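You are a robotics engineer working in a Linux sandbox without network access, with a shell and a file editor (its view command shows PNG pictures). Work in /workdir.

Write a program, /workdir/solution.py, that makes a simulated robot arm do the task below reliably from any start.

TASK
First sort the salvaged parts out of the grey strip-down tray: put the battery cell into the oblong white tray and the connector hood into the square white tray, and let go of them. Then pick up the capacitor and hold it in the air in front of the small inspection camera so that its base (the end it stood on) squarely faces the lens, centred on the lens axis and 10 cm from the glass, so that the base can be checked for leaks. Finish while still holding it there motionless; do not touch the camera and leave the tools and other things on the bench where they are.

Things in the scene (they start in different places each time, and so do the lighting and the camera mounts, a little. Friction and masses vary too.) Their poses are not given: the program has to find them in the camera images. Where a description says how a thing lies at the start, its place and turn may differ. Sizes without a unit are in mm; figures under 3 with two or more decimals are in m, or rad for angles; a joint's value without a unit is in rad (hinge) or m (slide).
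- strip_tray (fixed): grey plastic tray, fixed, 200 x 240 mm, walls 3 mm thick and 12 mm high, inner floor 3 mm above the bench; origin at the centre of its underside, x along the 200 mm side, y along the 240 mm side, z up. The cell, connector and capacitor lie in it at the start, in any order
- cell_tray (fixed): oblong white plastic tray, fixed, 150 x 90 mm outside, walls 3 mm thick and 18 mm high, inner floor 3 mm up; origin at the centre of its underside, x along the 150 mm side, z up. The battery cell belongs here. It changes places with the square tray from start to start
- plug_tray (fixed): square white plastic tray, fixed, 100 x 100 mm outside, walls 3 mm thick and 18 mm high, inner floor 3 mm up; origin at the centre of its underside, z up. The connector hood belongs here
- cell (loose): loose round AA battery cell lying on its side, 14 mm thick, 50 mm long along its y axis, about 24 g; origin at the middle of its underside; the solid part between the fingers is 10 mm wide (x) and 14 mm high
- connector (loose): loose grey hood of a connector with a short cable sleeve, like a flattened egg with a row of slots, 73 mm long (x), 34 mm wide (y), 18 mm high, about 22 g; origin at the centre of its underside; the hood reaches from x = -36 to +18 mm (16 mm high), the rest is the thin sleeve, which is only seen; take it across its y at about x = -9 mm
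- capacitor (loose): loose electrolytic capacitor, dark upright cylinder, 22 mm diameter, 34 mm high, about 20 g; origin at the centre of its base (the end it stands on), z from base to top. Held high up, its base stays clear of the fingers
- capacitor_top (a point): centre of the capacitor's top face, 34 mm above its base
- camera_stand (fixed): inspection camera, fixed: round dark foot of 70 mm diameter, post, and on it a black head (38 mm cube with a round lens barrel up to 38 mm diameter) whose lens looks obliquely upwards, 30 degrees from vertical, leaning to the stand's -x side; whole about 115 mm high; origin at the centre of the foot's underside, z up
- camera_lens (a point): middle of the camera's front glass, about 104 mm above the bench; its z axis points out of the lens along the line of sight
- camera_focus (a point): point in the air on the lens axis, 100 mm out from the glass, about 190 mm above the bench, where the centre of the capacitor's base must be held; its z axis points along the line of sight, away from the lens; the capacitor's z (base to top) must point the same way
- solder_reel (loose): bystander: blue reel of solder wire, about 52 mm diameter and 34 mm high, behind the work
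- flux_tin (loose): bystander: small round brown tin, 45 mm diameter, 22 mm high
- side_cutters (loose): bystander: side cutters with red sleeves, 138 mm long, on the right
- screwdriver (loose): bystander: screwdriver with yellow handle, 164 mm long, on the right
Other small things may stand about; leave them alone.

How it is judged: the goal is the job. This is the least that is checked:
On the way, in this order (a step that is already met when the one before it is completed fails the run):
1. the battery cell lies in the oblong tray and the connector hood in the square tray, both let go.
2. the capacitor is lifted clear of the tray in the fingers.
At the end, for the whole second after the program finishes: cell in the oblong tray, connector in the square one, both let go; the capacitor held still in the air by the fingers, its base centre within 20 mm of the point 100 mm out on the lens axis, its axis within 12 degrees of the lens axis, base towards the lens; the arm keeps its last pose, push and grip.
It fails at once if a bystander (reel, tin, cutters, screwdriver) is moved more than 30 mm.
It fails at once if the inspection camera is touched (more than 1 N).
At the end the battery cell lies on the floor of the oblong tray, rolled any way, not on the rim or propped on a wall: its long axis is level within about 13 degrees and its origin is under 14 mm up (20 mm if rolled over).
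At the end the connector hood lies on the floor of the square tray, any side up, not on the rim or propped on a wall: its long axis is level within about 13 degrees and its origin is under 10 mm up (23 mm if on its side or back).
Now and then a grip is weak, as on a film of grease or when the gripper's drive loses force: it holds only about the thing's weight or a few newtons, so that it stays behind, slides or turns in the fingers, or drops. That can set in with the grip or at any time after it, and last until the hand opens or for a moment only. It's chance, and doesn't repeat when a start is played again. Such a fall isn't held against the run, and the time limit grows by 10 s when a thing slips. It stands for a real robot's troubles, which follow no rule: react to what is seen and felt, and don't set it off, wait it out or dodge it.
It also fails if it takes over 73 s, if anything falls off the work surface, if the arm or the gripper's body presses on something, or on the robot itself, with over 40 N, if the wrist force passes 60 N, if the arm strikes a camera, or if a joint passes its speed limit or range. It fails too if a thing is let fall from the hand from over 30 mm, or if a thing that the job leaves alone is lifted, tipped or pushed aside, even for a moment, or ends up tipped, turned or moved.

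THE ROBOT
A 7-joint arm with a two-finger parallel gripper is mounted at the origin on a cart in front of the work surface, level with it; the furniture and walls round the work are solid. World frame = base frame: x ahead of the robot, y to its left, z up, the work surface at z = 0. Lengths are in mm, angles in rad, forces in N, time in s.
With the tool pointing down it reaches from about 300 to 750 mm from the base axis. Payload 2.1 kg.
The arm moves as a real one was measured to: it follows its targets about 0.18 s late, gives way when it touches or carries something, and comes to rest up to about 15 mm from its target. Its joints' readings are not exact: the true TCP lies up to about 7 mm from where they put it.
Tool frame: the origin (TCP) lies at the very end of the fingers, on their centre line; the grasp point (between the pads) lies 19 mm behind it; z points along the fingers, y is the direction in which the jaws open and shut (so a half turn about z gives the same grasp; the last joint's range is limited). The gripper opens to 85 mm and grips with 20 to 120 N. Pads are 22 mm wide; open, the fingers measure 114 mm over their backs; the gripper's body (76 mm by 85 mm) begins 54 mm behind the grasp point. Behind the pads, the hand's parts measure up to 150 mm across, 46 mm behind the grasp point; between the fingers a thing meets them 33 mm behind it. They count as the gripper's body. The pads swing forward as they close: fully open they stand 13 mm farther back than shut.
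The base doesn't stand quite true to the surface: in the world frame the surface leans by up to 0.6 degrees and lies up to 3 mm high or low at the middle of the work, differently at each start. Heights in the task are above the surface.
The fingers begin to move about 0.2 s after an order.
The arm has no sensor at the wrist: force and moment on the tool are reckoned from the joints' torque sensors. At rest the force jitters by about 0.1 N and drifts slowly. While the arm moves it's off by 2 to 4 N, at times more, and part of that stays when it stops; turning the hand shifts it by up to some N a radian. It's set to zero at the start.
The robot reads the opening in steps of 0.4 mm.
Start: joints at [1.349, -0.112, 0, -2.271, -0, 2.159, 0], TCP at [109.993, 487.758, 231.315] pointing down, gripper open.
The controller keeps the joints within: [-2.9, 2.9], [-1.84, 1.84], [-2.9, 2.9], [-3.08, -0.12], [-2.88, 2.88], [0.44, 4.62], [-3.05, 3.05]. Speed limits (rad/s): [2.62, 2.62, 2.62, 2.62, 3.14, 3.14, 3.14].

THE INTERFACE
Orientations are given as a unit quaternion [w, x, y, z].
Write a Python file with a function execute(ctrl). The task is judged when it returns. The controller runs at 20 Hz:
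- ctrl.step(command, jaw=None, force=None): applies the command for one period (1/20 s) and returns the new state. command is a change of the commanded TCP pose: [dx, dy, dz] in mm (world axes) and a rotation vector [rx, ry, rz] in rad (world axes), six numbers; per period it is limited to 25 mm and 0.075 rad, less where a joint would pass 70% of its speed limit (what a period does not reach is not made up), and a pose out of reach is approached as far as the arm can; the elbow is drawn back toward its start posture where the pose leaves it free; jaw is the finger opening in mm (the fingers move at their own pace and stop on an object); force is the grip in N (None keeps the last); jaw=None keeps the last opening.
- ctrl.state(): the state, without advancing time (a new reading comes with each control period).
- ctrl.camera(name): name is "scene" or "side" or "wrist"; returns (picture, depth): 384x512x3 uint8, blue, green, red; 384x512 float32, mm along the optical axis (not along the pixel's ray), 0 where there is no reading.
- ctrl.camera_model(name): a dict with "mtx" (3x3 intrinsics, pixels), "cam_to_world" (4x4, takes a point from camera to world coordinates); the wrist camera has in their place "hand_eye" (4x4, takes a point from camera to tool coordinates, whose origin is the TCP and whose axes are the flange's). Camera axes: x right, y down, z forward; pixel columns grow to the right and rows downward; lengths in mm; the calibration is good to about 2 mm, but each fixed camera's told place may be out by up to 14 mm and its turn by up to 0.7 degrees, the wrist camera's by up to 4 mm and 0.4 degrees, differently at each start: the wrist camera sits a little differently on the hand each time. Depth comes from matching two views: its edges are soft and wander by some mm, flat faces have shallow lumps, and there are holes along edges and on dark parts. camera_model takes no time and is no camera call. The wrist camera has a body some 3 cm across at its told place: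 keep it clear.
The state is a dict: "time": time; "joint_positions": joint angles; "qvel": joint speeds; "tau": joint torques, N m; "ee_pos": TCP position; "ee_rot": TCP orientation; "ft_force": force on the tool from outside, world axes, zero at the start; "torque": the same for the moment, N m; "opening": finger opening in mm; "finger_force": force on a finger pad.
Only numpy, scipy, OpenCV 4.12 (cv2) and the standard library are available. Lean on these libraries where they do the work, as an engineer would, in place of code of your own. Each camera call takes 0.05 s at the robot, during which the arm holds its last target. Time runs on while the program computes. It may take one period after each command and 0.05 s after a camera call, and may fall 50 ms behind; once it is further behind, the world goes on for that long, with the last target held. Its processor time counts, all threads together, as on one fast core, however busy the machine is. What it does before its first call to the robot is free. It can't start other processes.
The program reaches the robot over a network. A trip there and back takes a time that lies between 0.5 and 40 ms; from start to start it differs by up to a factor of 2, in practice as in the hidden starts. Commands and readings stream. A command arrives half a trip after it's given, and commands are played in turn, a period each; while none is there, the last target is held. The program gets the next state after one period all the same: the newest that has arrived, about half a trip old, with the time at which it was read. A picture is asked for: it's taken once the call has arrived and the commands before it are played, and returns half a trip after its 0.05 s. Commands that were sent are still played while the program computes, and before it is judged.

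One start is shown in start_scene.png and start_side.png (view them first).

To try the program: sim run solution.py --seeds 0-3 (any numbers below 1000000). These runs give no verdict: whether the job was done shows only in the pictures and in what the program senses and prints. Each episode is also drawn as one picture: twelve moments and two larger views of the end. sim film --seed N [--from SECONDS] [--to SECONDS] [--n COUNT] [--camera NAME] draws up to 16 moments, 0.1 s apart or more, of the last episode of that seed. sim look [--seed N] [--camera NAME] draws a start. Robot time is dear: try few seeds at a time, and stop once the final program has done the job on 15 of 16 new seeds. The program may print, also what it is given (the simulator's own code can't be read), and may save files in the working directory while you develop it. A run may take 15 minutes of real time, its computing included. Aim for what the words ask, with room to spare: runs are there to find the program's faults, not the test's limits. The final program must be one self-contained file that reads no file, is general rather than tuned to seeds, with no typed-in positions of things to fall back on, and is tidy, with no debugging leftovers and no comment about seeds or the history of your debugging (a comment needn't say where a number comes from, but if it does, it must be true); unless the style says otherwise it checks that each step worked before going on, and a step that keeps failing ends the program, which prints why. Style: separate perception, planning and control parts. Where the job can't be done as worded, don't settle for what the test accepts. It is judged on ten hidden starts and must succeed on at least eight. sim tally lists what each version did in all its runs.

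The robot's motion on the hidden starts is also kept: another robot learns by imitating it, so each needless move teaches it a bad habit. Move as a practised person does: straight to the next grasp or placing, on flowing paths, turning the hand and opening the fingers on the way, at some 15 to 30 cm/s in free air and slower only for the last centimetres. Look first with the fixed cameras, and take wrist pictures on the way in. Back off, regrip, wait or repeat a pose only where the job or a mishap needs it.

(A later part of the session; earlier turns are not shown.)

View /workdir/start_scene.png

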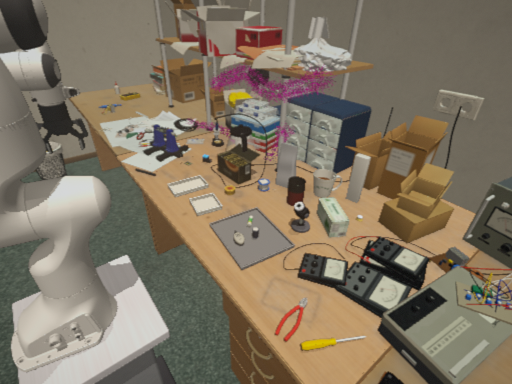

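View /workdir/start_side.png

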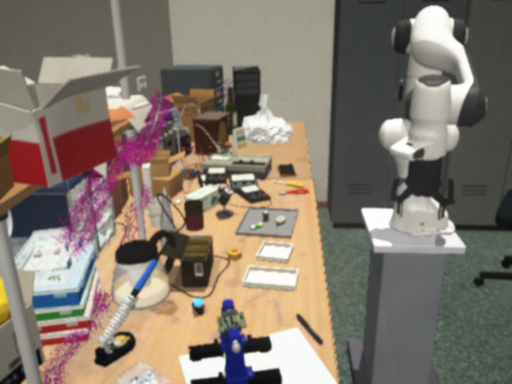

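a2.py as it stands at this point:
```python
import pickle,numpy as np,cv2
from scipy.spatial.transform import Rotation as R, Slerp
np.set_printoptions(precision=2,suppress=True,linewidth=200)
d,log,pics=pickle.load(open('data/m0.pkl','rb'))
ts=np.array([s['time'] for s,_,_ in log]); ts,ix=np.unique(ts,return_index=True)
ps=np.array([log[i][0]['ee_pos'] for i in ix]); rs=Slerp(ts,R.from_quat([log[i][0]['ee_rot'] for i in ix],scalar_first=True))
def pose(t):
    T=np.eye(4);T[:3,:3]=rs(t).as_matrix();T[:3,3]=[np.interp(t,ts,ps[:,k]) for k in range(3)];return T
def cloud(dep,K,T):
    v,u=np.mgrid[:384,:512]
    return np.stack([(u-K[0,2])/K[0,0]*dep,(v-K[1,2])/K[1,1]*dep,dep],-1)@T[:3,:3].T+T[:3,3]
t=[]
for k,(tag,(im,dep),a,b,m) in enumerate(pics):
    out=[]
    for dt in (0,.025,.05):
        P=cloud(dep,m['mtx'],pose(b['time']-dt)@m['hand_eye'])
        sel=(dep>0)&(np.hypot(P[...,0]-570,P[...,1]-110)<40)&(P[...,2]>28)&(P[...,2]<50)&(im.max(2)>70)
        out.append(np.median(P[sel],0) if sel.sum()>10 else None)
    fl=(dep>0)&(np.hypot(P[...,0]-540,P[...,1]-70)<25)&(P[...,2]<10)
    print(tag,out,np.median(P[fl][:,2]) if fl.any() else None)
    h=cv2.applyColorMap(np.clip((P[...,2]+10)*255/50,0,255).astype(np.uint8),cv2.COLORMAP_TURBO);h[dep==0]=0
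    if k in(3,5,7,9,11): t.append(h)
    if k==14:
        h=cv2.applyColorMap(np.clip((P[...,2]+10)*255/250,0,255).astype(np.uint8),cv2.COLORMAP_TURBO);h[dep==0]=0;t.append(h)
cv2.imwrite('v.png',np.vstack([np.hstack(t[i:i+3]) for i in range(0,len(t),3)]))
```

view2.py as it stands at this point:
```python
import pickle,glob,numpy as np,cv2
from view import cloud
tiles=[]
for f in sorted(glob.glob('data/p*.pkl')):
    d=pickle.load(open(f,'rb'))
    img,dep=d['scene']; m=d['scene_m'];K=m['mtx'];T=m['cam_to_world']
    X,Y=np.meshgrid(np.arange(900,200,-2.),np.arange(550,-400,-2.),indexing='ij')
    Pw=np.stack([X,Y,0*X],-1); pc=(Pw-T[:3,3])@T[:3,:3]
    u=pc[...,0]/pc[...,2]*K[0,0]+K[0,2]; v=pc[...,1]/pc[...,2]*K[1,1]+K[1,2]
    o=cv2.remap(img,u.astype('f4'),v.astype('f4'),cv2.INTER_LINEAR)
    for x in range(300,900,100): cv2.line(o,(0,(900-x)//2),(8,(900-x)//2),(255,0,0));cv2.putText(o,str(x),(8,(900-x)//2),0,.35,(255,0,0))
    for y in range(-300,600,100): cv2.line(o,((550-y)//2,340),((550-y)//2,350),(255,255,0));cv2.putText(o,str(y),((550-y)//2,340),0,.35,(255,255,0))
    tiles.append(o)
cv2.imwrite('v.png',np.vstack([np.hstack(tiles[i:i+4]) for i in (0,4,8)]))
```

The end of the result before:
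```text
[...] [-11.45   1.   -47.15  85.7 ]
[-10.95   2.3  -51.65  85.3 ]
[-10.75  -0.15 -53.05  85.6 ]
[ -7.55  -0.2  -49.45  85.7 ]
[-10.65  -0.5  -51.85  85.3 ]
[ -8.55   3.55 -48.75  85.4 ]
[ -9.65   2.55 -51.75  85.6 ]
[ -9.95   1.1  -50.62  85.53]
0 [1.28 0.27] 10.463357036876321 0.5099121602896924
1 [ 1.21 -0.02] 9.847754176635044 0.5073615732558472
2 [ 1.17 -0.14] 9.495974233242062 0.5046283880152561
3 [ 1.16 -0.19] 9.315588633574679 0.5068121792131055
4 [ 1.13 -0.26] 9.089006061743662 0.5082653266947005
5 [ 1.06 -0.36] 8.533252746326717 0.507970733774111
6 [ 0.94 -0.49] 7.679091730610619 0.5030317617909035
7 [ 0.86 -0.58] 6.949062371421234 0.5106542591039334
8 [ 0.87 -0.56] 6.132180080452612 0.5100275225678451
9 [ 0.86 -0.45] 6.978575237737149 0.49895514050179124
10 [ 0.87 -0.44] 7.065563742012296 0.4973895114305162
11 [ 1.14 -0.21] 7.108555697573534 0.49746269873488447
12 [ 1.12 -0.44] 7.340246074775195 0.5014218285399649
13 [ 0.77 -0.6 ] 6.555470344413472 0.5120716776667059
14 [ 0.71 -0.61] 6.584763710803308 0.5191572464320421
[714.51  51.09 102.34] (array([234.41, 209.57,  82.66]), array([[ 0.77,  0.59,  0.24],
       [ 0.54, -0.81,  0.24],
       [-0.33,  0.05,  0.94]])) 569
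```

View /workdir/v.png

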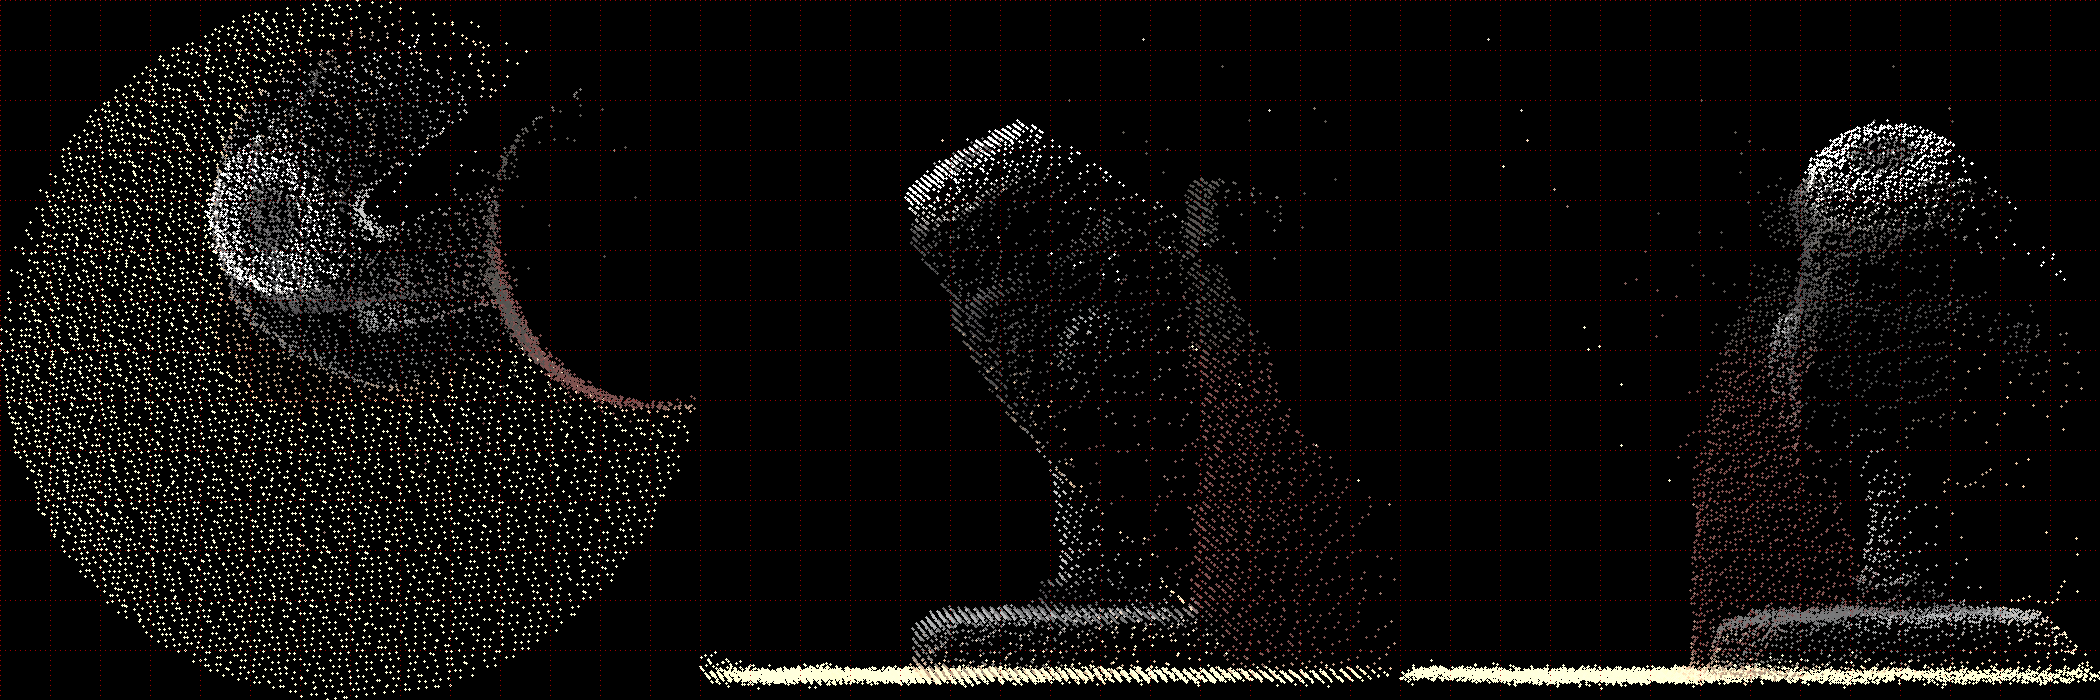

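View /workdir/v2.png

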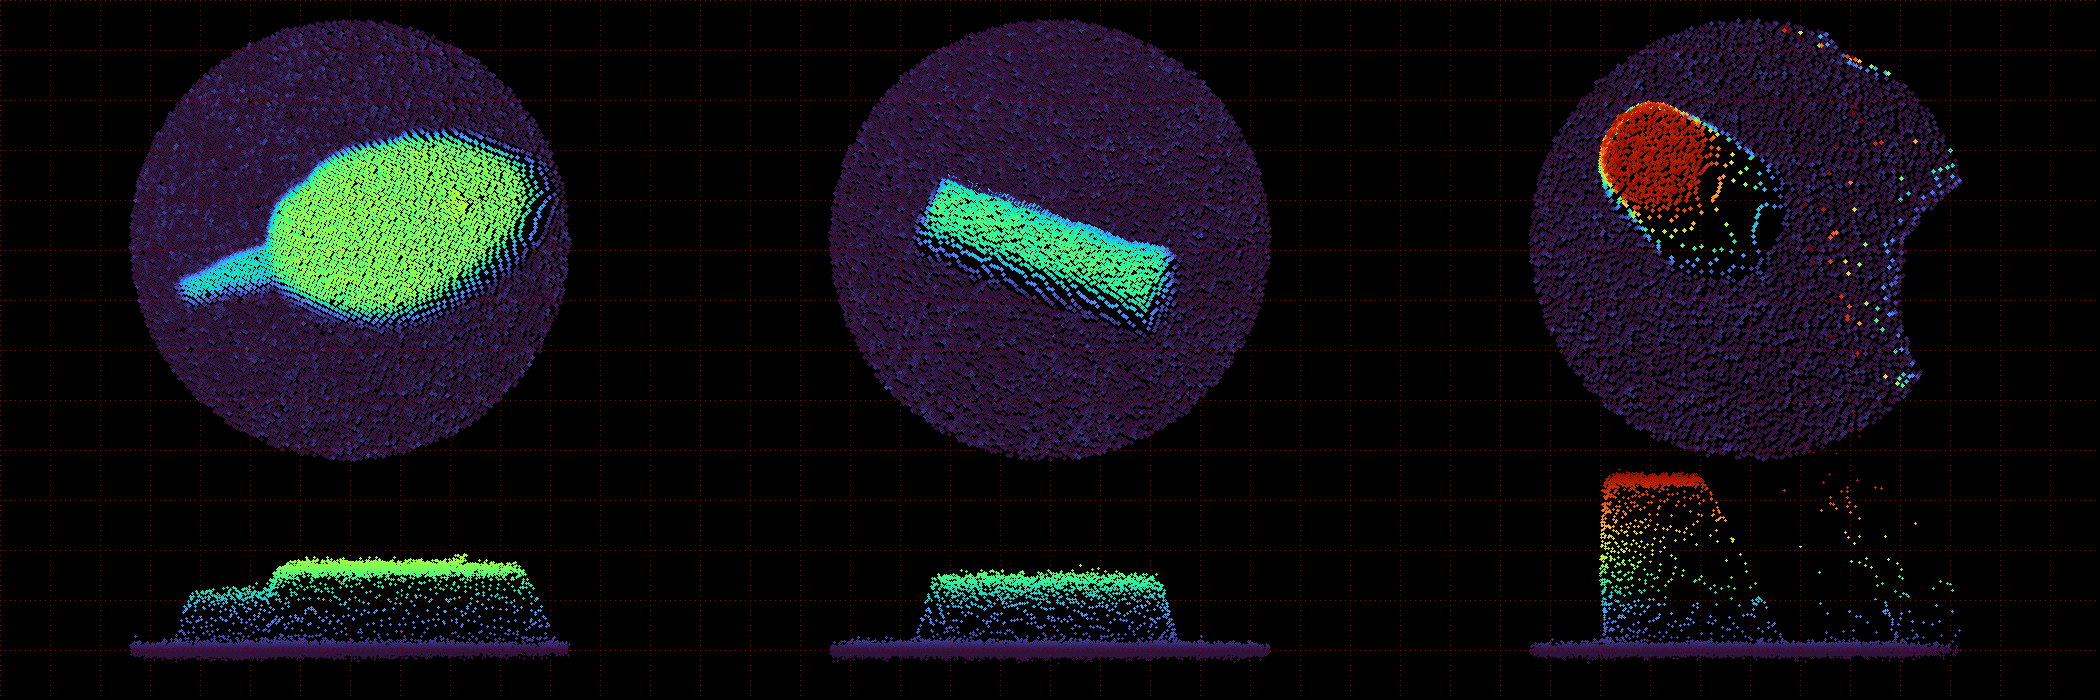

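```bash
cd /workdir; mkdir -p src; cat > src/1_head.py <<'E'
"""Sort the cell and the connector into their trays, then show the capacitor's base
to the inspection camera.

Perception turns pictures into poses, planning turns poses into grasps and paths, control
makes the arm follow the paths, and the job strings these together and checks each step.

Lengths are in mm, angles in rad, times in s. A hand pose is [x, y, z, yaw, pitch, roll]:
with pitch and roll at zero the fingers point down, and pitch tips them towards the tool's +x.
"""
from dataclasses import dataclass, field

import cv2
import numpy as np
from scipy.ndimage import gaussian_filter1d
from scipy.optimize import least_squares
from scipy.spatial.transform import Rotation

cv2.setNumThreads(1)

# Outer length, outer width and wall height of each tray.
TRAYS = {"strip": (200, 240, 12), "oblong": (150, 90, 18), "square": (100, 100, 18)}
TRAY_FLOOR = 3.0
# Length, width and height of each part's solid body as it lies on its side.
PARTS = {"cell": (50, 14, 14), "connector": (54, 34, 16), "capacitor": (34, 22, 22)}
SLEEVE = 18.0
BELONGS_IN = {"cell": "oblong", "connector": "square"}

LENS_HEIGHT = 104.0
LENS_TILT = np.radians(30)
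LENS_OVERHANG = 23.0            # from the stand's post to the middle of the glass
FOOT_RADIUS = 35.0
FOCUS_DISTANCE = 100.0

UP = np.array([0.0, 0.0, 1.0])


class Failure(Exception):
    """The job cannot go on."""


def heading(angle):
    return np.array([np.cos(angle), np.sin(angle)])


def bearing(vector):
    return np.arctan2(vector[1], vector[0])


def wrap(angle, period=2 * np.pi):
    return (angle + period / 2) % period - period / 2


def to_local(xy, origin, angle):
    """Plane coordinates in a frame at `origin` that is turned by `angle`."""
    c, s = heading(angle)
    return (xy - origin) @ np.array([[c, -s], [s, c]])


def box_distance(points, half_size):
    """Signed distance from points to a box centred on the origin, negative inside."""
    excess = np.abs(points) - half_size
    return np.linalg.norm(np.maximum(excess, 0), axis=-1) + np.minimum(excess.max(axis=-1), 0)


def orientation(pose):
    return Rotation.from_euler("ZYX", [pose[3], -pose[4], pose[5] + np.pi])


def pose_of(position, rotation, near_yaw):
    yaw, pitch, roll = rotation.as_euler("ZYX")
    return np.r_[position, near_yaw + wrap(yaw - near_yaw), -pitch, wrap(roll - np.pi)]


E
cat > src/2_perception.py <<'E'
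# ======================================================================================
# Perception
# ======================================================================================

@dataclass
class Tray:
    kind: str
    centre: np.ndarray          # middle of the underside
    yaw: float

    def outside(self, xy):
        """Distance from the middle line of the walls, negative within the tray."""
        half = np.array(TRAYS[self.kind][:2]) / 2 - 1.5
        return box_distance(to_local(xy, self.centre[:2], self.yaw), half)

    def rim(self):
        """Points along the top of the walls."""
        length, width, height = TRAYS[self.kind]
        corners = cv2.boxPoints((tuple(self.centre[:2]), (length - 5, width - 5), np.degrees(self.yaw)))
        xy = np.linspace(corners, np.roll(corners, 1, axis=0), 40).reshape(-1, 2)
        return np.c_[xy, np.full(len(xy), self.centre[2] + height)]


@dataclass
class Part:
    kind: str
    centre: np.ndarray          # middle of the solid body's upper face
    yaw: float                  # towards the connector's sleeve or a lying capacitor's top
    support: float              # z of the surface under it
    upright: bool = False       # the capacitor stands on an end
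    slope: float = 0.0          # of the long axis

    def outline(self):
        """Points over the upper face."""
        length, width, _ = PARTS[self.kind]
        length = width if self.upright else length
        along, across = np.meshgrid(np.linspace(-0.5, 0.5, 7) * length, np.linspace(-0.5, 0.5, 4) * width)
        xy = to_local(np.c_[along.ravel(), across.ravel()], 0, -self.yaw)
        return self.centre + np.c_[xy, np.zeros(len(xy))]


@dataclass
class Lens:
    centre: np.ndarray
    axis: np.ndarray            # line of sight

    @property
    def focus(self):
        return self.centre + FOCUS_DISTANCE * self.axis


@dataclass
class Hold:
    """How the capacitor sits in the fingers, in tool coordinates."""
    centre: np.ndarray
    angle: float                # of its axis from the tool's -z towards +x

    @property
    def axis(self):
        return np.array([np.sin(self.angle), 0, -np.cos(self.angle)])

    @property
    def base(self):
        return self.centre - self.axis * PARTS["capacitor"][0] / 2


@dataclass
class Bench:
    """Everything known about the work."""
    trays: dict
    parts: dict
    lens: Lens
    clutter: np.ndarray         # points on all else that stands about
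    level: float = 0.0          # z of the surface near the middle of the work
    registered: bool = field(default=False)

    def register(self, shift):
        """Take out the fixed camera's placing error, once the wrist camera has shown it."""
        for thing in (*self.trays.values(), *self.parts.values(), self.lens):
            thing.centre = thing.centre + shift
        for part in self.parts.values():
            part.support += shift[2]
        self.clutter = self.clutter + shift
        self.level += shift[2]
        self.registered = True

    def floor(self, xy):
        """Height above the bench of the surface at xy."""
        return TRAY_FLOOR * np.any([tray.outside(xy) < 0 for tray in self.trays.values()], axis=0)

    def obstacles(self, besides):
        return np.vstack([self.clutter, *(tray.rim() for tray in self.trays.values()),
                          *(part.outline() for part in self.parts.values() if part.kind != besides)])


def rigid(position, rotation):
    matrix = np.eye(4)
    matrix[:3, :3], matrix[:3, 3] = rotation.as_matrix(), position
    return matrix


def back_project(depth, mtx, camera_pose, stride=1):
    """The point behind every `stride`-th pixel."""
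    depth = depth[::stride, ::stride]
    rows, cols = np.indices(depth.shape, dtype=np.float32) * stride
    points = np.dstack([(cols - mtx[0, 2]) / mtx[0, 0] * depth, (rows - mtx[1, 2]) / mtx[1, 1] * depth, depth])
    return cv2.transform(points.astype(np.float32), camera_pose[:3])


def fit_plane(points, tolerances):
    """Coefficients of z = a x + b y + c, dropping outliers by ever tighter tolerances."""
    design = np.c_[points[:, :2], np.ones(len(points))]
    plane = np.array([0, 0, np.median(points[:, 2])])
    for tolerance in tolerances:
        close = np.abs(design @ plane - points[:, 2]) < tolerance
        if close.sum() > 10:
            plane = np.linalg.lstsq(design[close], points[close, 2], rcond=None)[0]
    return plane


def blobs(mask, least):
    """Masks of the connected regions with at least so many pixels."""
    count, labels, stats, _ = cv2.connectedComponentsWithStats(mask.astype(np.uint8))
    return [labels == i for i in range(1, count) if stats[i, cv2.CC_STAT_AREA] >= least]


def principal_axes(points):
    """Mean, and the axes of spread as rows, widest first."""
    return points.mean(axis=0), np.linalg.eigh(np.cov(points.T))[1].T[::-1]


class View:
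    """A colour and depth picture as points in the world, with heights above the bench."""

    def __init__(self, picture, depth, mtx, camera_pose, stride=1):
        self.mtx, self.camera_pose = mtx, camera_pose
        self.points = back_project(depth, mtx, camera_pose, stride)
        self.valid = depth[::stride, ::stride] > 0
        blue, green, red = cv2.split(picture[::stride, ::stride].astype(np.float32))
        self.brightness = (blue + green + red) / 3
        self.warmth = (red - blue) / (self.brightness + 10)
        self.green = green > 1.2 * np.maximum(red, blue) + 5

    def level(self, surface_points, tolerances):
        self.plane = fit_plane(surface_points, tolerances)
        self.height = self.points[..., 2] - self.bench_z(self.points)

    def bench_z(self, xy):
        return xy[..., 0] * self.plane[0] + xy[..., 1] * self.plane[1] + self.plane[2]

    def near(self, point, radius):
        return self.valid & (np.hypot(self.points[..., 0] - point[0], self.points[..., 1] - point[1]) < radius)


# ---- The fixed camera: a first, coarse map of the whole bench ----

class SceneView(View):
    REACH = (300, 880)          # distances from the base axis between which things are sought
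    GRID = 3.0                  # cell size of top-down maps

    def __init__(self, picture, depth, model):
        super().__init__(picture, depth, model["mtx"], model["cam_to_world"])
        x, y, z = cv2.split(self.points)
        self.valid &= (x > self.REACH[0]) & (np.hypot(x, y) < self.REACH[1])
        low = self.valid & (np.abs(z) < 40)
        self.level(self.points[low], (20, 10, 5, 4))
        self.wood_warmth = np.median(self.warmth[low])
        self.neutral = self.valid & (self.warmth < 0.6 * self.wood_warmth)
        self.map_origin = np.array([self.REACH[0], -0.8 * self.REACH[1]])

    def top_down(self, image, height):
        """The image as it falls on a plane above the bench; columns go with x, rows with y."""
        cell_to_xy = np.array([[self.GRID, 0, self.map_origin[0]], [0, self.GRID, self.map_origin[1]], [0, 0, 1]])
        xy_to_world = np.array([[1, 0, 0], [0, 1, 0], self.plane + [0, 0, height], [0, 0, 1]])
        homography = self.mtx @ np.linalg.inv(self.camera_pose)[:3] @ xy_to_world @ cell_to_xy
        size = (int((self.REACH[1] - self.REACH[0]) / self.GRID), int(-2 * self.map_origin[1] / self.GRID))
        return cv2.warpPerspective(image.astype(np.float32), homography, size,
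                                   flags=cv2.INTER_LINEAR | cv2.WARP_INVERSE_MAP)

    def map_cells(self, shape):
        return np.dstack(np.indices(shape)[::-1]) * self.GRID + self.map_origin

    def at_height(self, mask, height):
        """Where the ray through the middle of the masked pixels is so high above the bench."""
        pixel = np.r_[np.argwhere(mask).mean(axis=0)[::-1], 1]
        eye, ray = self.camera_pose[:3, 3], self.camera_pose[:3, :3] @ np.linalg.solve(self.mtx, pixel)
        drop = eye[2] - self.bench_z(eye) - height
        return (eye + ray * drop / (ray[:2] @ self.plane[:2] - ray[2]))[:2]


def survey_trays(view):
    """Match each tray's shape, at all turns, against a map of low, colourless surfaces and
    a map of thin ridges."""
    height = np.where(view.valid, view.height, 0).astype(np.float32)
    ridges = np.clip(height - cv2.medianBlur(cv2.medianBlur(height, 5), 5), 0, 4) / 4
    plastic = view.neutral & (height < 22)
    plastic_map, ridge_map = view.top_down(plastic, 8), view.top_down(ridges * plastic, 11)
    cells = view.map_cells(plastic_map.shape)
    window = np.dstack(np.mgrid[-58:59, -58:59][::-1]) * view.GRID
    trays = {}
    for kind, (length, width, _) in TRAYS.items():
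        best = 0.5
        margin = 58 - int((np.hypot(length, width) / 2 + 15) / view.GRID)
        patch = window[margin:len(window) - margin, margin:len(window) - margin]
        for yaw in np.arange(0, np.pi / 2 if length == width else np.pi, np.radians(7.5)):
            gap = Tray(kind, np.zeros(3), yaw).outside(patch)
            inside, border, rim = (m / np.float32(m.sum()) for m in (gap < 0, (gap > 6) & (gap < 15), abs(gap) < 5))
            score = cv2.filter2D(plastic_map, -1, inside - border) + cv2.filter2D(ridge_map, -1, rim - inside)
            if score.max() > best:
                best = score.max()
                trays[kind] = Tray(kind, np.r_[cells.reshape(-1, 2)[score.argmax()], 0], yaw)
        if kind not in trays:
            raise Failure(f"the {kind} tray is not to be seen")
        plastic_map[trays[kind].outside(cells) < 3] = 0
    return trays


def survey_parts(view, tray):
    """The three bumps in the strip-down tray: the tall one, the green one and the other."""
    inside = view.valid & (tray.outside(view.points[..., :2]) < -10)
    floor = fit_plane(view.points[inside], (10, 5, 3))
    rise = view.points[..., 2] - view.points[..., :2] @ floor[:2] - floor[2]
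    bumps = sorted(blobs(inside & (rise > 5), 8), key=lambda bump: -rise[bump].sum())[:3]
    if len(bumps) < 3:
        raise Failure("there are not three separate parts to be seen in the strip-down tray")
    bumps.sort(key=lambda bump: rise[bump].max())
    bumps[:2] = sorted(bumps[:2], key=lambda bump: -view.green[bump].mean())
    parts = {}
    for kind, bump in zip(("cell", "connector", "capacitor"), bumps):
        upright = kind == "capacitor"
        height = PARTS[kind][0 if upright else 2]
        centre = view.at_height(bump, TRAY_FLOOR + (0.55 if upright else 0.7) * height)
        _, axes = principal_axes(view.points[bump & (rise > 0.55 * rise[bump].max())][:, :2])
        parts[kind] = Part(kind, np.r_[centre, TRAY_FLOOR + height], bearing(axes[0]), TRAY_FLOOR, upright)
    return parts


def line_of_sight(azimuth):
    return np.r_[np.sin(LENS_TILT) * heading(azimuth), np.cos(LENS_TILT)]


def survey_lens(view):
    """The small white ring at lens height that has a round, dark foot under it."""
    typical = np.median(view.brightness[view.valid])
    foot_map = view.top_down(view.neutral & (view.height > 3) & (view.height < 45) & (view.brightness < typical), 8)
    radius = np.hypot(*np.mgrid[-16:17, -16:17]) * view.GRID
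    disc, border = (m / np.float32(m.sum()) for m in (radius < FOOT_RADIUS, (radius > 39) & (radius < 48)))
    foot_score = cv2.filter2D(foot_map, -1, disc - border)
    cells = view.map_cells(foot_map.shape)
    best, lens = 0.3, None
    for ring in blobs(view.neutral & (np.abs(view.height - LENS_HEIGHT) < 22) & (view.brightness > 0.9 * typical), 10):
        centre = view.at_height(ring, LENS_HEIGHT)
        score = foot_score * (np.linalg.norm(cells - centre, axis=-1) < LENS_OVERHANG + 15)
        if score.max() > best:
            best = score.max()
            foot = cells[score > 0.9 * best].mean(axis=0)
            lens = Lens(np.r_[centre, LENS_HEIGHT], line_of_sight(bearing(centre - foot)))
    if lens is None:
        raise Failure("the inspection camera is not to be seen")
    return lens


def survey(view):
    trays = survey_trays(view)
    standing = view.valid & (view.height > 14) & (view.height < 350)
    clutter = np.c_[view.points[standing][:, :2], view.height[standing]]
    clutter = clutter[np.all([tray.outside(clutter[:, :2]) > 12 for tray in trays.values()], axis=0)]
    clutter = np.unique(np.round(clutter / 6), axis=0) * 6
    return Bench(trays, survey_parts(view, trays["strip"]), survey_lens(view), clutter)


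# ---- The wrist camera: exact poses, relative to the hand ----

def calibrate_wrist(depth, model, opening):
    """The hand-eye transform, shifted so that the wide-open pads appear where they are."""
    def peak(values, expected):
        counts, edges = np.histogram(values, np.arange(expected - 7, expected + 7, 0.1))
        return edges[gaussian_filter1d(counts.astype(float), 3).argmax()] + 0.05 - expected

    pad_edge, pad_back = -10.5, -50.7
    x, y, z = back_project(depth, model["mtx"], model["hand_eye"])[depth > 0].T
    pad = (z > -43) & (z < -20) & (np.abs(x) < 18)
    dy = (peak(y[pad], -opening / 2) + peak(y[pad], opening / 2)) / 2
    plate = np.abs(np.abs(y - dy) - opening / 2 - 3.5) < 2.2
    dx = peak(x[pad & plate], pad_edge)
    dz = peak(z[plate & (np.abs(x - dx - pad_edge - 6) < 4.5)], pad_back)
    hand_eye = model["hand_eye"].copy()
    hand_eye[:3, 3] -= dx, dy, dz
    return hand_eye


class WristView(View):
    def __init__(self, picture, depth, mtx, hand_eye, tool_pose, bench):
        super().__init__(picture, depth, mtx, tool_pose @ hand_eye, stride=2)
        self.pixel_size = depth[::2, ::2] * 2 / mtx[0, 0]
        self.in_tool = back_project(depth, mtx, hand_eye, stride=2)
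        self.at_hand = self.valid & (self.in_tool[..., 2] < 25) & (np.abs(self.in_tool[..., 0]) < 45)
        hand = self.at_hand & (self.in_tool[..., 2] < 2)
        self.hidden = cv2.dilate(hand.astype(np.uint8), np.ones((5, 5))) > 0
        self.valid &= ~self.hidden
        ground = self.points[self.valid & (np.abs(self.points[..., 2] - bench.level) < 20)][::12]
        if len(ground) < 30:
            raise Failure("the wrist camera does not see the bench")
        ground[:, 2] -= bench.floor(ground[:, :2])
        self.level(ground, (10, 4, 2, 1.5))

    def upper_faces(self):
        """Pixels on the tops of low things, thin walls and cables left out."""
        known = self.valid.astype(np.float32)
        weight = cv2.blur(known, (3, 3))[..., None]
        smooth = cv2.blur(self.points * known[..., None], (3, 3)) / np.maximum(weight, 0.01)
        normal = np.cross(cv2.Sobel(smooth, -1, 1, 0, ksize=1), cv2.Sobel(smooth, -1, 0, 1, ksize=1))
        flat = normal[..., 2] ** 2 > 0.4 * np.einsum("ijk,ijk->ij", normal, normal)
        height = smooth[..., 2] - self.bench_z(smooth)
        faces = (flat & (height > 9) & (height < 48) & (weight[..., 0] > 0.3)).astype(np.uint8)
        size = int(np.clip(round(5.5 / np.median(self.pixel_size[self.valid])), 3, 5))
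        return (cv2.morphologyEx(faces, cv2.MORPH_OPEN, np.ones((size, size))) > 0) & self.valid


def recognise(view, face, bench):
    """The part that an upper face belongs to, or None."""
    points = view.points[face].astype(float)
    _, axes = principal_axes(points[:, :2])
    local = to_local(points[:, :2], 0, bearing(axes[0]))
    low, high = np.percentile(local, [1, 99], axis=0)
    length, width = high - low + np.median(view.pixel_size[face])
    xy = to_local((low + high) / 2, 0, -bearing(axes[0]))
    slope = np.polyfit(local[:, 0], view.height[face], 1)[0]
    top = np.percentile(view.height[face] - slope * (local[:, 0] - local[:, 0].mean()), 85)
    floor = float(bench.floor(xy))
    part = Part("", np.r_[xy, view.bench_z(xy) + top], bearing(axes[0]), view.bench_z(xy) + floor,
                slope=np.arctan(abs(slope)))
    if view.green[face].mean() > 0.15:
        part.kind = "cell" if 35 < length < 60 and width < 20 else ""
    elif np.median(view.warmth[face]) > 0.45:
        return None
    elif 12 < width and length < 26 and abs(top - floor - 34) < 4:
        part.kind, part.upright = "capacitor", True
    elif 24 < length < 39 and 8 < width < 24 and abs(top - floor - 22) < 8 and np.median(view.warmth[face]) < 0.02:
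        part.kind = "capacitor"
    elif 38 < length < 75 and 11 < width < 40 and (width > 24 or top - floor > 28):
        part.kind = "connector"
    return part if part.kind else None


def find_part(view, bench, kind, around, radius):
    """The part of this kind that is in full view and nearest to a place, or None."""
    unseen = cv2.dilate(view.hidden.astype(np.uint8), np.ones((3, 3))) > 0
    unseen[[0, -1], :] = unseen[:, [0, -1]] = True
    faces = blobs(view.upper_faces() & view.near(around, radius + 40), 25)
    found = [recognise(view, face, bench) for face in faces if (face & unseen).sum() < 4]
    found = [part for part in found if part and part.kind == kind]
    part = min(found, key=lambda part: np.linalg.norm(part.centre[:2] - around[:2]), default=None)
    if part is None or np.linalg.norm(part.centre[:2] - around[:2]) > radius:
        return None
    if kind != "cell" and not part.upright:
        part.yaw += np.pi * (marked_end(view, part) < 0)
    return part


def marked_end(view, part):
    """Positive if the connector's sleeve or the capacitor's bright top lies at the part's +x end."""
    half = PARTS[part.kind][0] / 2
    close = view.near(part.centre, half + SLEEVE) & (view.points[..., 2] > part.support + 6)
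    along, across = to_local(view.points[close][:, :2], part.centre[:2], part.yaw).T
    if part.kind == "connector":
        return np.sign(along[(np.abs(across) < 5) & (np.abs(along) > half + 3)]).sum()
    raise NotImplementedError


def refine_tray(view, tray):
    """The tray fitted to the part of its rim that is in view; as it was if too little is."""
    wall = TRAYS[tray.kind][2]
    xy = view.points[view.valid & (np.abs(view.height - wall + 2) < 3.5)][:, :2].astype(float)
    xy = xy[np.abs(tray.outside(xy)) < 14]
    if len(xy) < 60:
        return tray
    xy = xy[::len(xy) // 200 + 1]

    def moved(change):
        centre = tray.centre[:2] + change[:2]
        return Tray(tray.kind, np.r_[centre, view.bench_z(centre)], tray.yaw + change[2] / 60)

    fit = least_squares(lambda change: np.r_[moved(change).outside(xy), 0.2 * change], np.zeros(3),
                        loss="cauchy", f_scale=2.5, max_nfev=15)
    return moved(fit.x) if np.mean(np.abs(fit.fun) < 3) > 0.5 else tray


def refine_lens(view, lens):
    """The lens from its white ring, its bearing from the stand's foot; None if either is hidden."""
    head = view.near(lens.centre, 45) & (np.abs(view.height - LENS_HEIGHT) < 22)
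    if head.sum() < 50:
        return None
    rings = blobs(head & (view.brightness > 0.6 * np.percentile(view.brightness[head], 97)), 40)
    if not rings:
        return None
    face = np.zeros(head.shape, np.uint8)
    cv2.fillConvexPoly(face, cv2.convexHull(cv2.findNonZero(max(rings, key=np.sum).astype(np.uint8))), 1)
    glass = (cv2.erode(face, np.ones((5, 5))) > 0) & view.valid
    if glass.sum() < 25 or (view.hidden & (cv2.dilate(face, np.ones((3, 3))) > 0)).sum() > 5:
        return None
    centre, axes = principal_axes(view.points[glass].astype(float))
    bench_normal = np.r_[-view.plane[:2], 1]
    below = (centre - LENS_HEIGHT * bench_normal)[:2]
    edge = view.points[view.near(below, 70) & (np.abs(view.height - 6) < 3)][:, :2].astype(float)
    if len(edge) < 30:
        return None

    def misfit(azimuth):
        return np.linalg.norm(edge - below + LENS_OVERHANG * heading(azimuth), axis=1) - FOOT_RADIUS

    facing = bearing(axes[2] * np.sign(axes[2][2]))
    trials = facing + np.radians(np.arange(-30, 30.1, 0.5))
    support = [np.exp(-(misfit(azimuth) / 2) ** 2).sum() for azimuth in trials]
    azimuth = trials[np.argmax(support)]
    lean = Rotation.align_vectors(bench_normal, UP)[0]
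    return Lens(centre, lean.apply(line_of_sight(azimuth)))


def find_hold(view, last):
    """Fit the capacitor's section to the points midway between the pads; None if it is not there."""
    x, y, z = cv2.split(view.in_tool)
    strip = view.at_hand & (np.abs(y) < 4) & (z > -48) & (np.abs(x) < 35)
    if strip.sum() < 25:
        return None
    section = np.c_[x[strip], z[strip]].astype(float)
    half = np.array(PARTS["capacitor"][:2]) / 2

    def misfit(guess):
        return box_distance(to_local(section, guess[:2], guess[2] / 20 - np.pi / 2), half)

    start = np.r_[last.centre[[0, 2]], 20 * last.angle]
    fits = [least_squares(misfit, start + [0, 0, turn], loss="cauchy", f_scale=1.0, max_nfev=20)
            for turn in (0, -8, 8)]
    fit = min(fits, key=lambda fit: fit.cost)
    return Hold(np.array([fit.x[0], 0, fit.x[1]]), fit.x[2] / 20)


E
cat > t_scene.py <<'E'
import pickle,glob,time,sys
exec(open('src/1_head.py').read()+open('src/2_perception.py').read())
np.set_printoptions(precision=1,suppress=True,linewidth=200)
tiles=[]
for f in sorted(glob.glob(sys.argv[1] if len(sys.argv)>1 else 'data/p*.pkl')):
    d=pickle.load(open(f,'rb')); t=time.time()
    v=SceneView(*d['scene'],d['scene_m'])
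    try: b=survey(v)
    except Failure as e: print(f,e); continue
    print(f,round(time.time()-t,2),b.lens.centre,np.degrees(bearing(-b.lens.axis)).round(),len(b.clutter),v.wood_warmth,[int(-b.trays['strip'].outside(p.centre[:2])) for p in b.parts.values()],[int(np.linalg.norm(p.centre[:2]-b.lens.centre[:2])) for p in b.parts.values()])
    im=cv2.resize(d['scene'][0][160:280,145:325],None,fx=3,fy=3,interpolation=cv2.INTER_CUBIC)
    def px(p):
        p=np.array(p,float);p[2]+=v.bench_z(p);c=v.mtx@(np.linalg.inv(v.camera_pose)@np.r_[p,1])[:3];return (int((c[0]/c[2]-145+.5)*3),int((c[1]/c[2]-160+.5)*3))
    for tr,col in zip(b.trays.values(),((255,0,0),(0,0,255),(0,160,0))):
        for p in tr.rim()[::3]: cv2.circle(im,px(p),1,col,-1)
    for p,col in zip(b.parts.values(),((255,0,255),(0,0,255),(255,255,0))):
        h=np.r_[heading(p.yaw),0]*(3 if p.upright else 30);cv2.line(im,px(p.centre-h),px(p.centre+h),col,1)
    cv2.line(im,px(b.lens.centre),px(b.lens.focus),(0,255,255),1)
    cv2.circle(im,px(np.r_[b.lens.centre[:2]-46*b.lens.axis[:2],12]),2,(0,255,255),-1)
    tiles.append(im)
while len(tiles)%4: tiles.append(tiles[0]*0)
cv2.imwrite('v.png',np.vstack([np.hstack(tiles[i:i+4]) for i in range(0,len(tiles),4)]))
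E
python3 t_scene.py
```

View /workdir/v.png

```text
data/p1799214150150.pkl 1.17 [630.8 -90.4 104. ] 0.0 6511 0.42685372 [70, 51, 56] [145, 214, 254]
data/p1799214150214.pkl 1.07 [687.  -72.6 104. ] 28.0 6029 0.49101797 [60, 57, 58] [204, 187, 131]
data/p1799214150386.pkl 1.03 [658.6   4.7 104. ] 14.0 6174 0.40361446 [49, 53, 56] [142, 182, 219]
data/p1799214150616.pkl 0.96 [704.3  39.3 104. ] 28.0 6208 0.39923957 [55, 69, 62] [164, 199, 139]
data/p1799214192875.pkl 0.88 [650.2 114.4 104. ] -9.0 5951 0.45652172 [65, 45, 66] [201, 235, 142]
data/p1799214193046.pkl 0.98 [678.7 -48.8 104. ] 1.0 6508 0.43470484 [64, 69, 44] [182, 141, 117]
data/p1799214193174.pkl 1.09 [669.1  44.4 104. ] 15.0 6293 0.4106464 [59, 93, 62] [161, 183, 233]
data/p1799214193188.pkl 0.85 [680.4 103.1 104. ] 21.0 6016 0.40480593 [58, 56, 62] [158, 175, 237]
data/p1799214200866.pkl 0.94 [659.5 106.7 104. ] 2.0 6386 0.46 [52, 56, 47] [117, 200, 202]
data/p1799214201059.pkl 0.94 [676.1 -63.1 104. ] -6.0 6351 0.4203455 [64, 68, 45] [232, 163, 210]
data/p1799214201243.pkl 0.89 [678.4 -75.9 104. ] 15.0 6143 0.46625766 [90, 39, 72] [164, 178, 217]
data/p1799214201307.pkl 1.2 [701.3 -42.8 104. ] 2.0 5794 0.4864865 [58, 64, 63] [157, 206, 210]
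```

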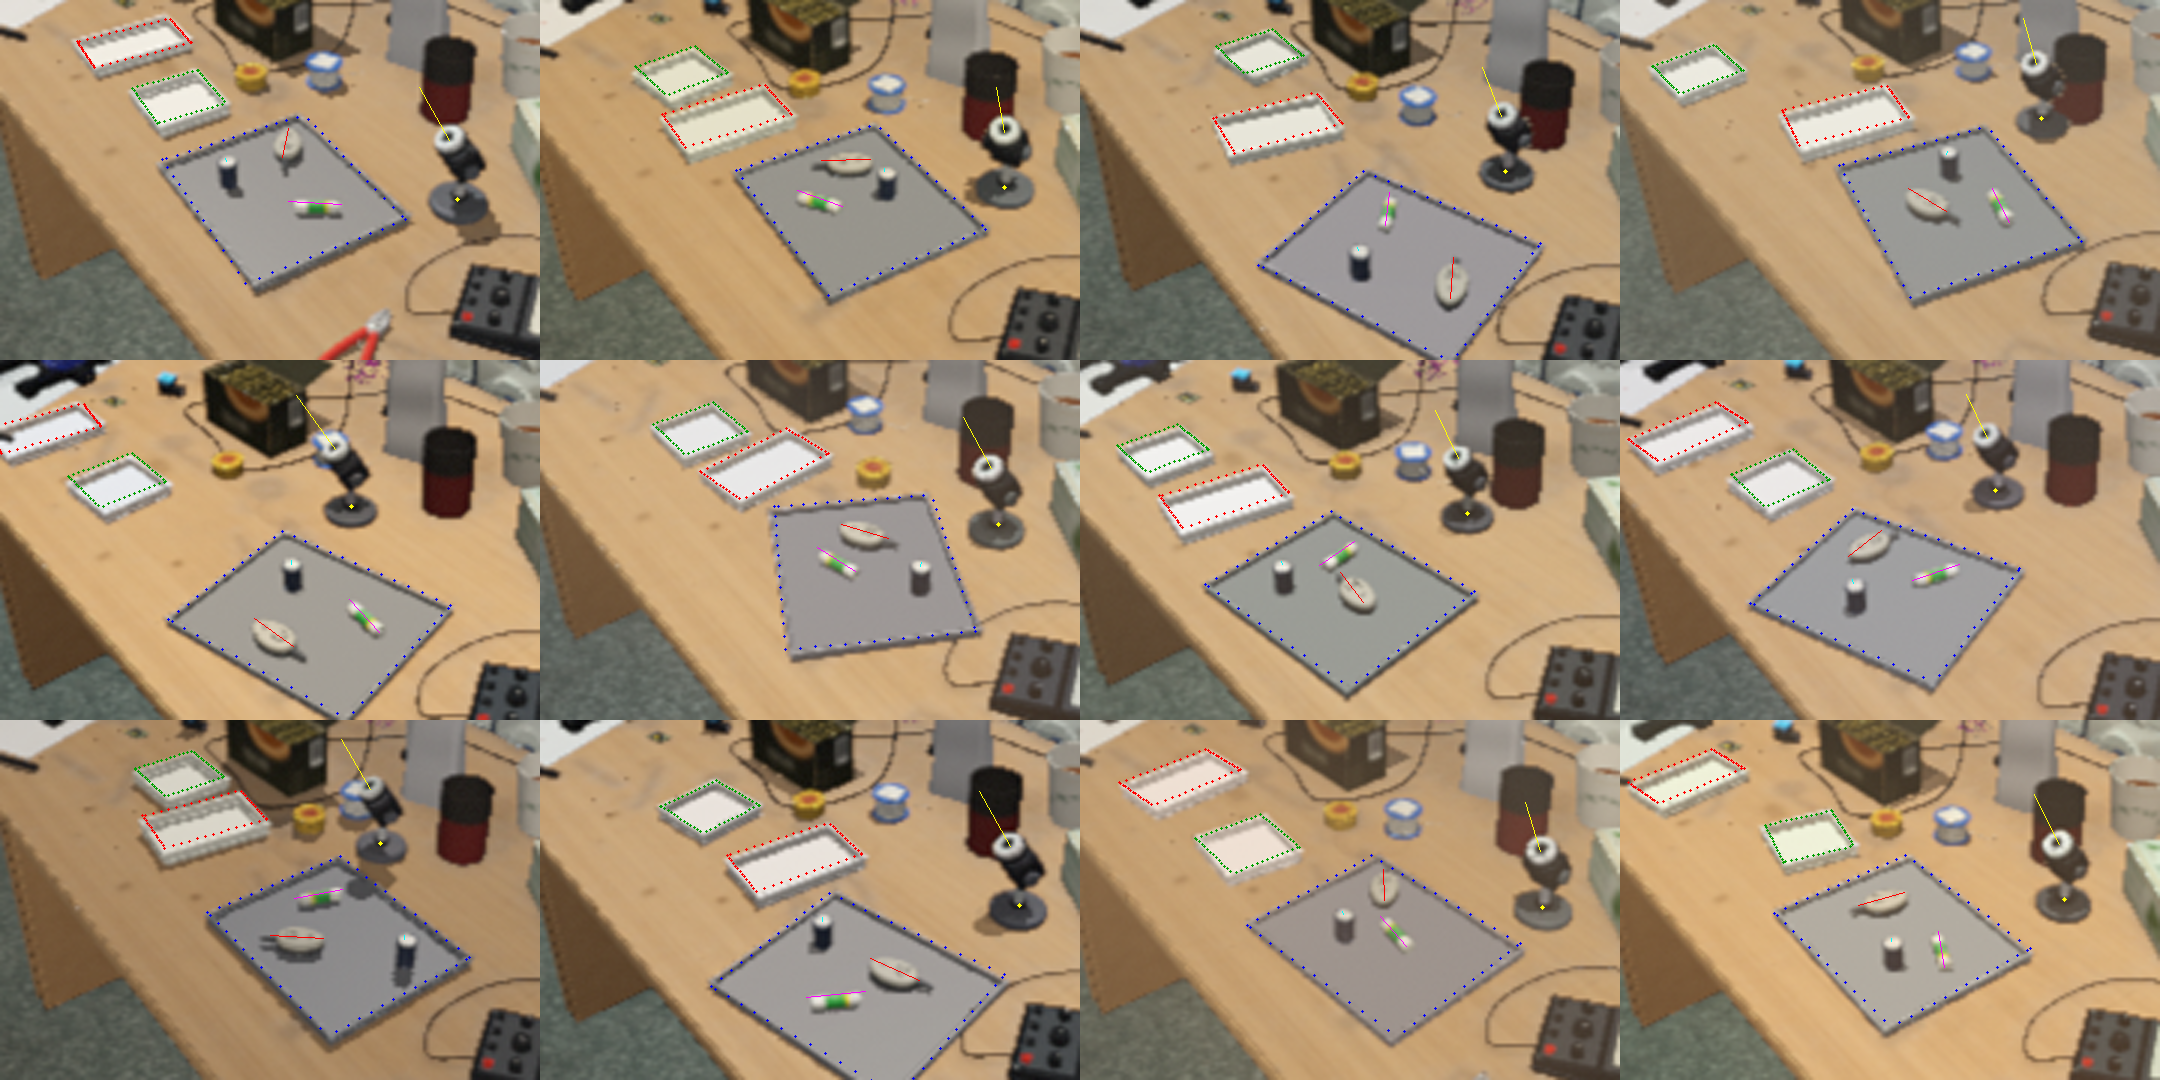

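```bash
cd /workdir; cat > t_wrist.py <<'E'
import pickle,glob,time,sys,io,contextlib
with contextlib.redirect_stdout(io.StringIO()):
    from a2 import pose,pics,d
exec(open('src/1_head.py').read()+open('src/2_perception.py').read())
np.set_printoptions(precision=1,suppress=True,linewidth=200)
b=survey(SceneView(*d['scene'],d['scene_m']));print(b.parts,b.trays,b.lens)
he=calibrate_wrist(d['wrist'][1],d['wrist_m'],85.5)
tl=[]
for k,(tag,(im,dep),a,s,m) in enumerate(pics):
    t0=time.time();v=WristView(im,dep,m['mtx'],he,pose(s['time']-.05),b);t1=time.time()
    o=[]
    for n,p in b.parts.items():
        q=find_part(v,b,n,p.centre,45);o.append(None if q is None else (q.centre,int(np.degrees(q.yaw)),round(q.support,1)))
    t2=time.time()
    tr=[refine_tray(v,t) for t in b.trays.values()];t3=time.time()
    l=refine_lens(v,b.lens);t4=time.time()
    print(k,np.diff([t0,t1,t2,t3,t4])*1000,*o,'\n      ',[(t.centre,int(np.degrees(t.yaw))) if t is not u else None for t,u in zip(tr,b.trays.values())],l and (l.centre,np.degrees(bearing(-l.axis))))
    i=im[::2,::2].copy();i[v.upper_faces()]=(0,0,255);i[v.hidden]=(255,0,0);tl.append(i)
tl.append(i*0)
cv2.imwrite('v.png',cv2.resize(np.vstack([np.hstack(tl[i:i+4]) for i in range(0,16,4)]),None,fx=1.5,fy=1.5))
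E
python3 t_wrist.py | sed 's/array//g;s/np.float64//g'
```

View /workdir/v.png

```text
{'cell': Part(kind='cell', centre=([567. , -51.7,  17. ]), yaw=(1.1867435896214193), support=3.0, upright=False, slope=0.0), 'connector': Part(kind='connector', centre=([507.7,   6. ,  19. ]), yaw=(1.7049523952879728), support=3.0, upright=False, slope=0.0), 'capacitor': Part(kind='capacitor', centre=([564.8,  41.6,  37. ]), yaw=(-2.5287828609634846), support=3.0, upright=True, slope=0.0)} {'strip': Tray(kind='strip', centre=([534.,  -8.,   0.]), yaw=(2.8797932657906435)), 'oblong': Tray(kind='oblong', centre=([531., 214.,   0.]), yaw=(2.8797932657906435)), 'square': Tray(kind='square', centre=([432., 448.,   0.]), yaw=(0.0))} Lens(centre=([704.3,  39.3, 104. ]), axis=([-0.4, -0.2,  0.9]))
0 [ 9.8 10.6 32.2  1.4] None None None 
       [(([547.1,  -2.9,   9.8]), 166), (([539.6, 211.4,  10.7]), 169), (([441.1, 448.8,   9.6]), 2)] None
1 [ 8.4 21.1 26.3  1.2] None None None 
       [(([546.6,  -4. ,   9.2]), 166), (([539.3, 210.3,   9. ]), 169), (([440.4, 447.5,   6.8]), 2)] None
2 [ 8.1 24.7 26.6  1.7] None (([518.2,   9.8,  28.6]), 109, (11.3)) None 
       [(([546.3,  -3.6,   8.9]), 167), (([537.4, 211. ,   8.1]), 169), (([438.1, 447.4,   5.5]), 2)] None
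3 [ 8.9 27.1 24.7  1.3] None (([520.5,   3.7,  28.6]), 109, (11.1)) None 
       [(([546.1,  -4.7,   8.7]), 167), (([537.4, 210.3,   7.7]), 169), (([437.8, 446.8,   4.9]), 3)] None
4 [ 8.6 26.6 29.4  9.6] None (([519.5,   4.8,  28.1]), 289, (10.9)) None 
       [(([545.5,  -4.9,   8.4]), 167), (([537.5, 209.6,   7.3]), 169), (([437.5, 446.2,   4.3]), 3)] (([711.3,  60.3, 113.3]), (-11.975783545240489))
5 [ 8.7 31.1 20.6  1.3] (([582.5, -48.3,  26.8]), 72, (11.9)) (([518.9,   5. ,  27.6]), 289, (10.4)) (([576.2,  43.8,  45.9]), 127, (11.2)) 
       [(([545.1,  -5.3,   7.9]), 167), (([536.8, 208.6,   6.4]), 169), None] None
6 [ 8.6 27.6 21.3  1.2] (([582.1, -48.6,  25.7]), 72, (11.0)) (([517. ,   6.2,  26.8]), 286, (9.5)) None 
       [(([544.4,  -5.8,   7. ]), 167), (([535.6, 207.8,   5.1]), 169), None] None
7 [10.4 32.7 21.7  0.7] (([581. , -48.3,  25. ]), 69, (10.3)) (([516.4,   5.2,  26.1]), 285, (8.8)) (([574.8,  41.9,  44. ]), -176, (9.3)) 
       [(([543.8,  -6.4,   6.4]), 167), (([534.9, 207.4,   4.1]), 169), None] None
8 [ 5.9 24.2 15.2  0.7] (([580.9, -48.5,  24. ]), 70, (9.5)) (([515.9,   6. ,  25.1]), 285, (7.9)) (([574.9,  42.8,  43. ]), -167, (8.5)) 
       [(([543.5,  -6.7,   5.5]), 167), (([534.6, 207.2,   3.2]), 169), None] None
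9 [ 7.5 12.9 15.5  0.6] None None None 
       [(([543. ,  -4.5,   6.3]), 167), (([533.2, 209.1,   4.5]), 169), None] None
10 [ 7.5 14.6 14.4  0.9] None (([518. ,   9.6,  26. ]), 289, (8.9)) None 
       [(([543. ,  -4.2,   6.4]), 167), (([534.2, 208.9,   4.5]), 169), None] None
11 [ 7.1 21.7  6.9  6.9] (([578.4, -45.2,  24.8]), 69, (10.2)) (([516.6,   7.2,  26. ]), 285, (8.8)) (([574.4,  43.5,  44.6]), 63, (9.8)) 
       [(([543.4,  -4.4,   6.3]), 167), None, None] (([703.1,  53. , 107.6]), (30.478913944749166))
12 [ 5.9 16.6 14.3  0.9] (([578.9, -47.6,  24.9]), 68, (10.2)) (([516.9,   6.6,  25.8]), 281, (8.6)) None 
       [(([544.2,  -7.5,   6.2]), 166), (([537.2, 206.8,   4.4]), 169), None] None
13 [ 5.  18.5 10.6  0.7] (([577.3, -47.9,  23.6]), 70, (9.1)) (([515.3,   6. ,  24.9]), 280, (7.6)) None 
       [(([542.4,  -7.2,   5.2]), 166), (([535.2, 208. ,   2.7]), 167), None] None
14 [ 4.7 15.4  5.5  5.8] (([577.5, -47.8,  23.6]), 69, (9.0)) None None 
       [(([542.1,  -7.6,   5.1]), 166), None, None] (([711.7,  49.8, 110.2]), (8.827234188196444))
```

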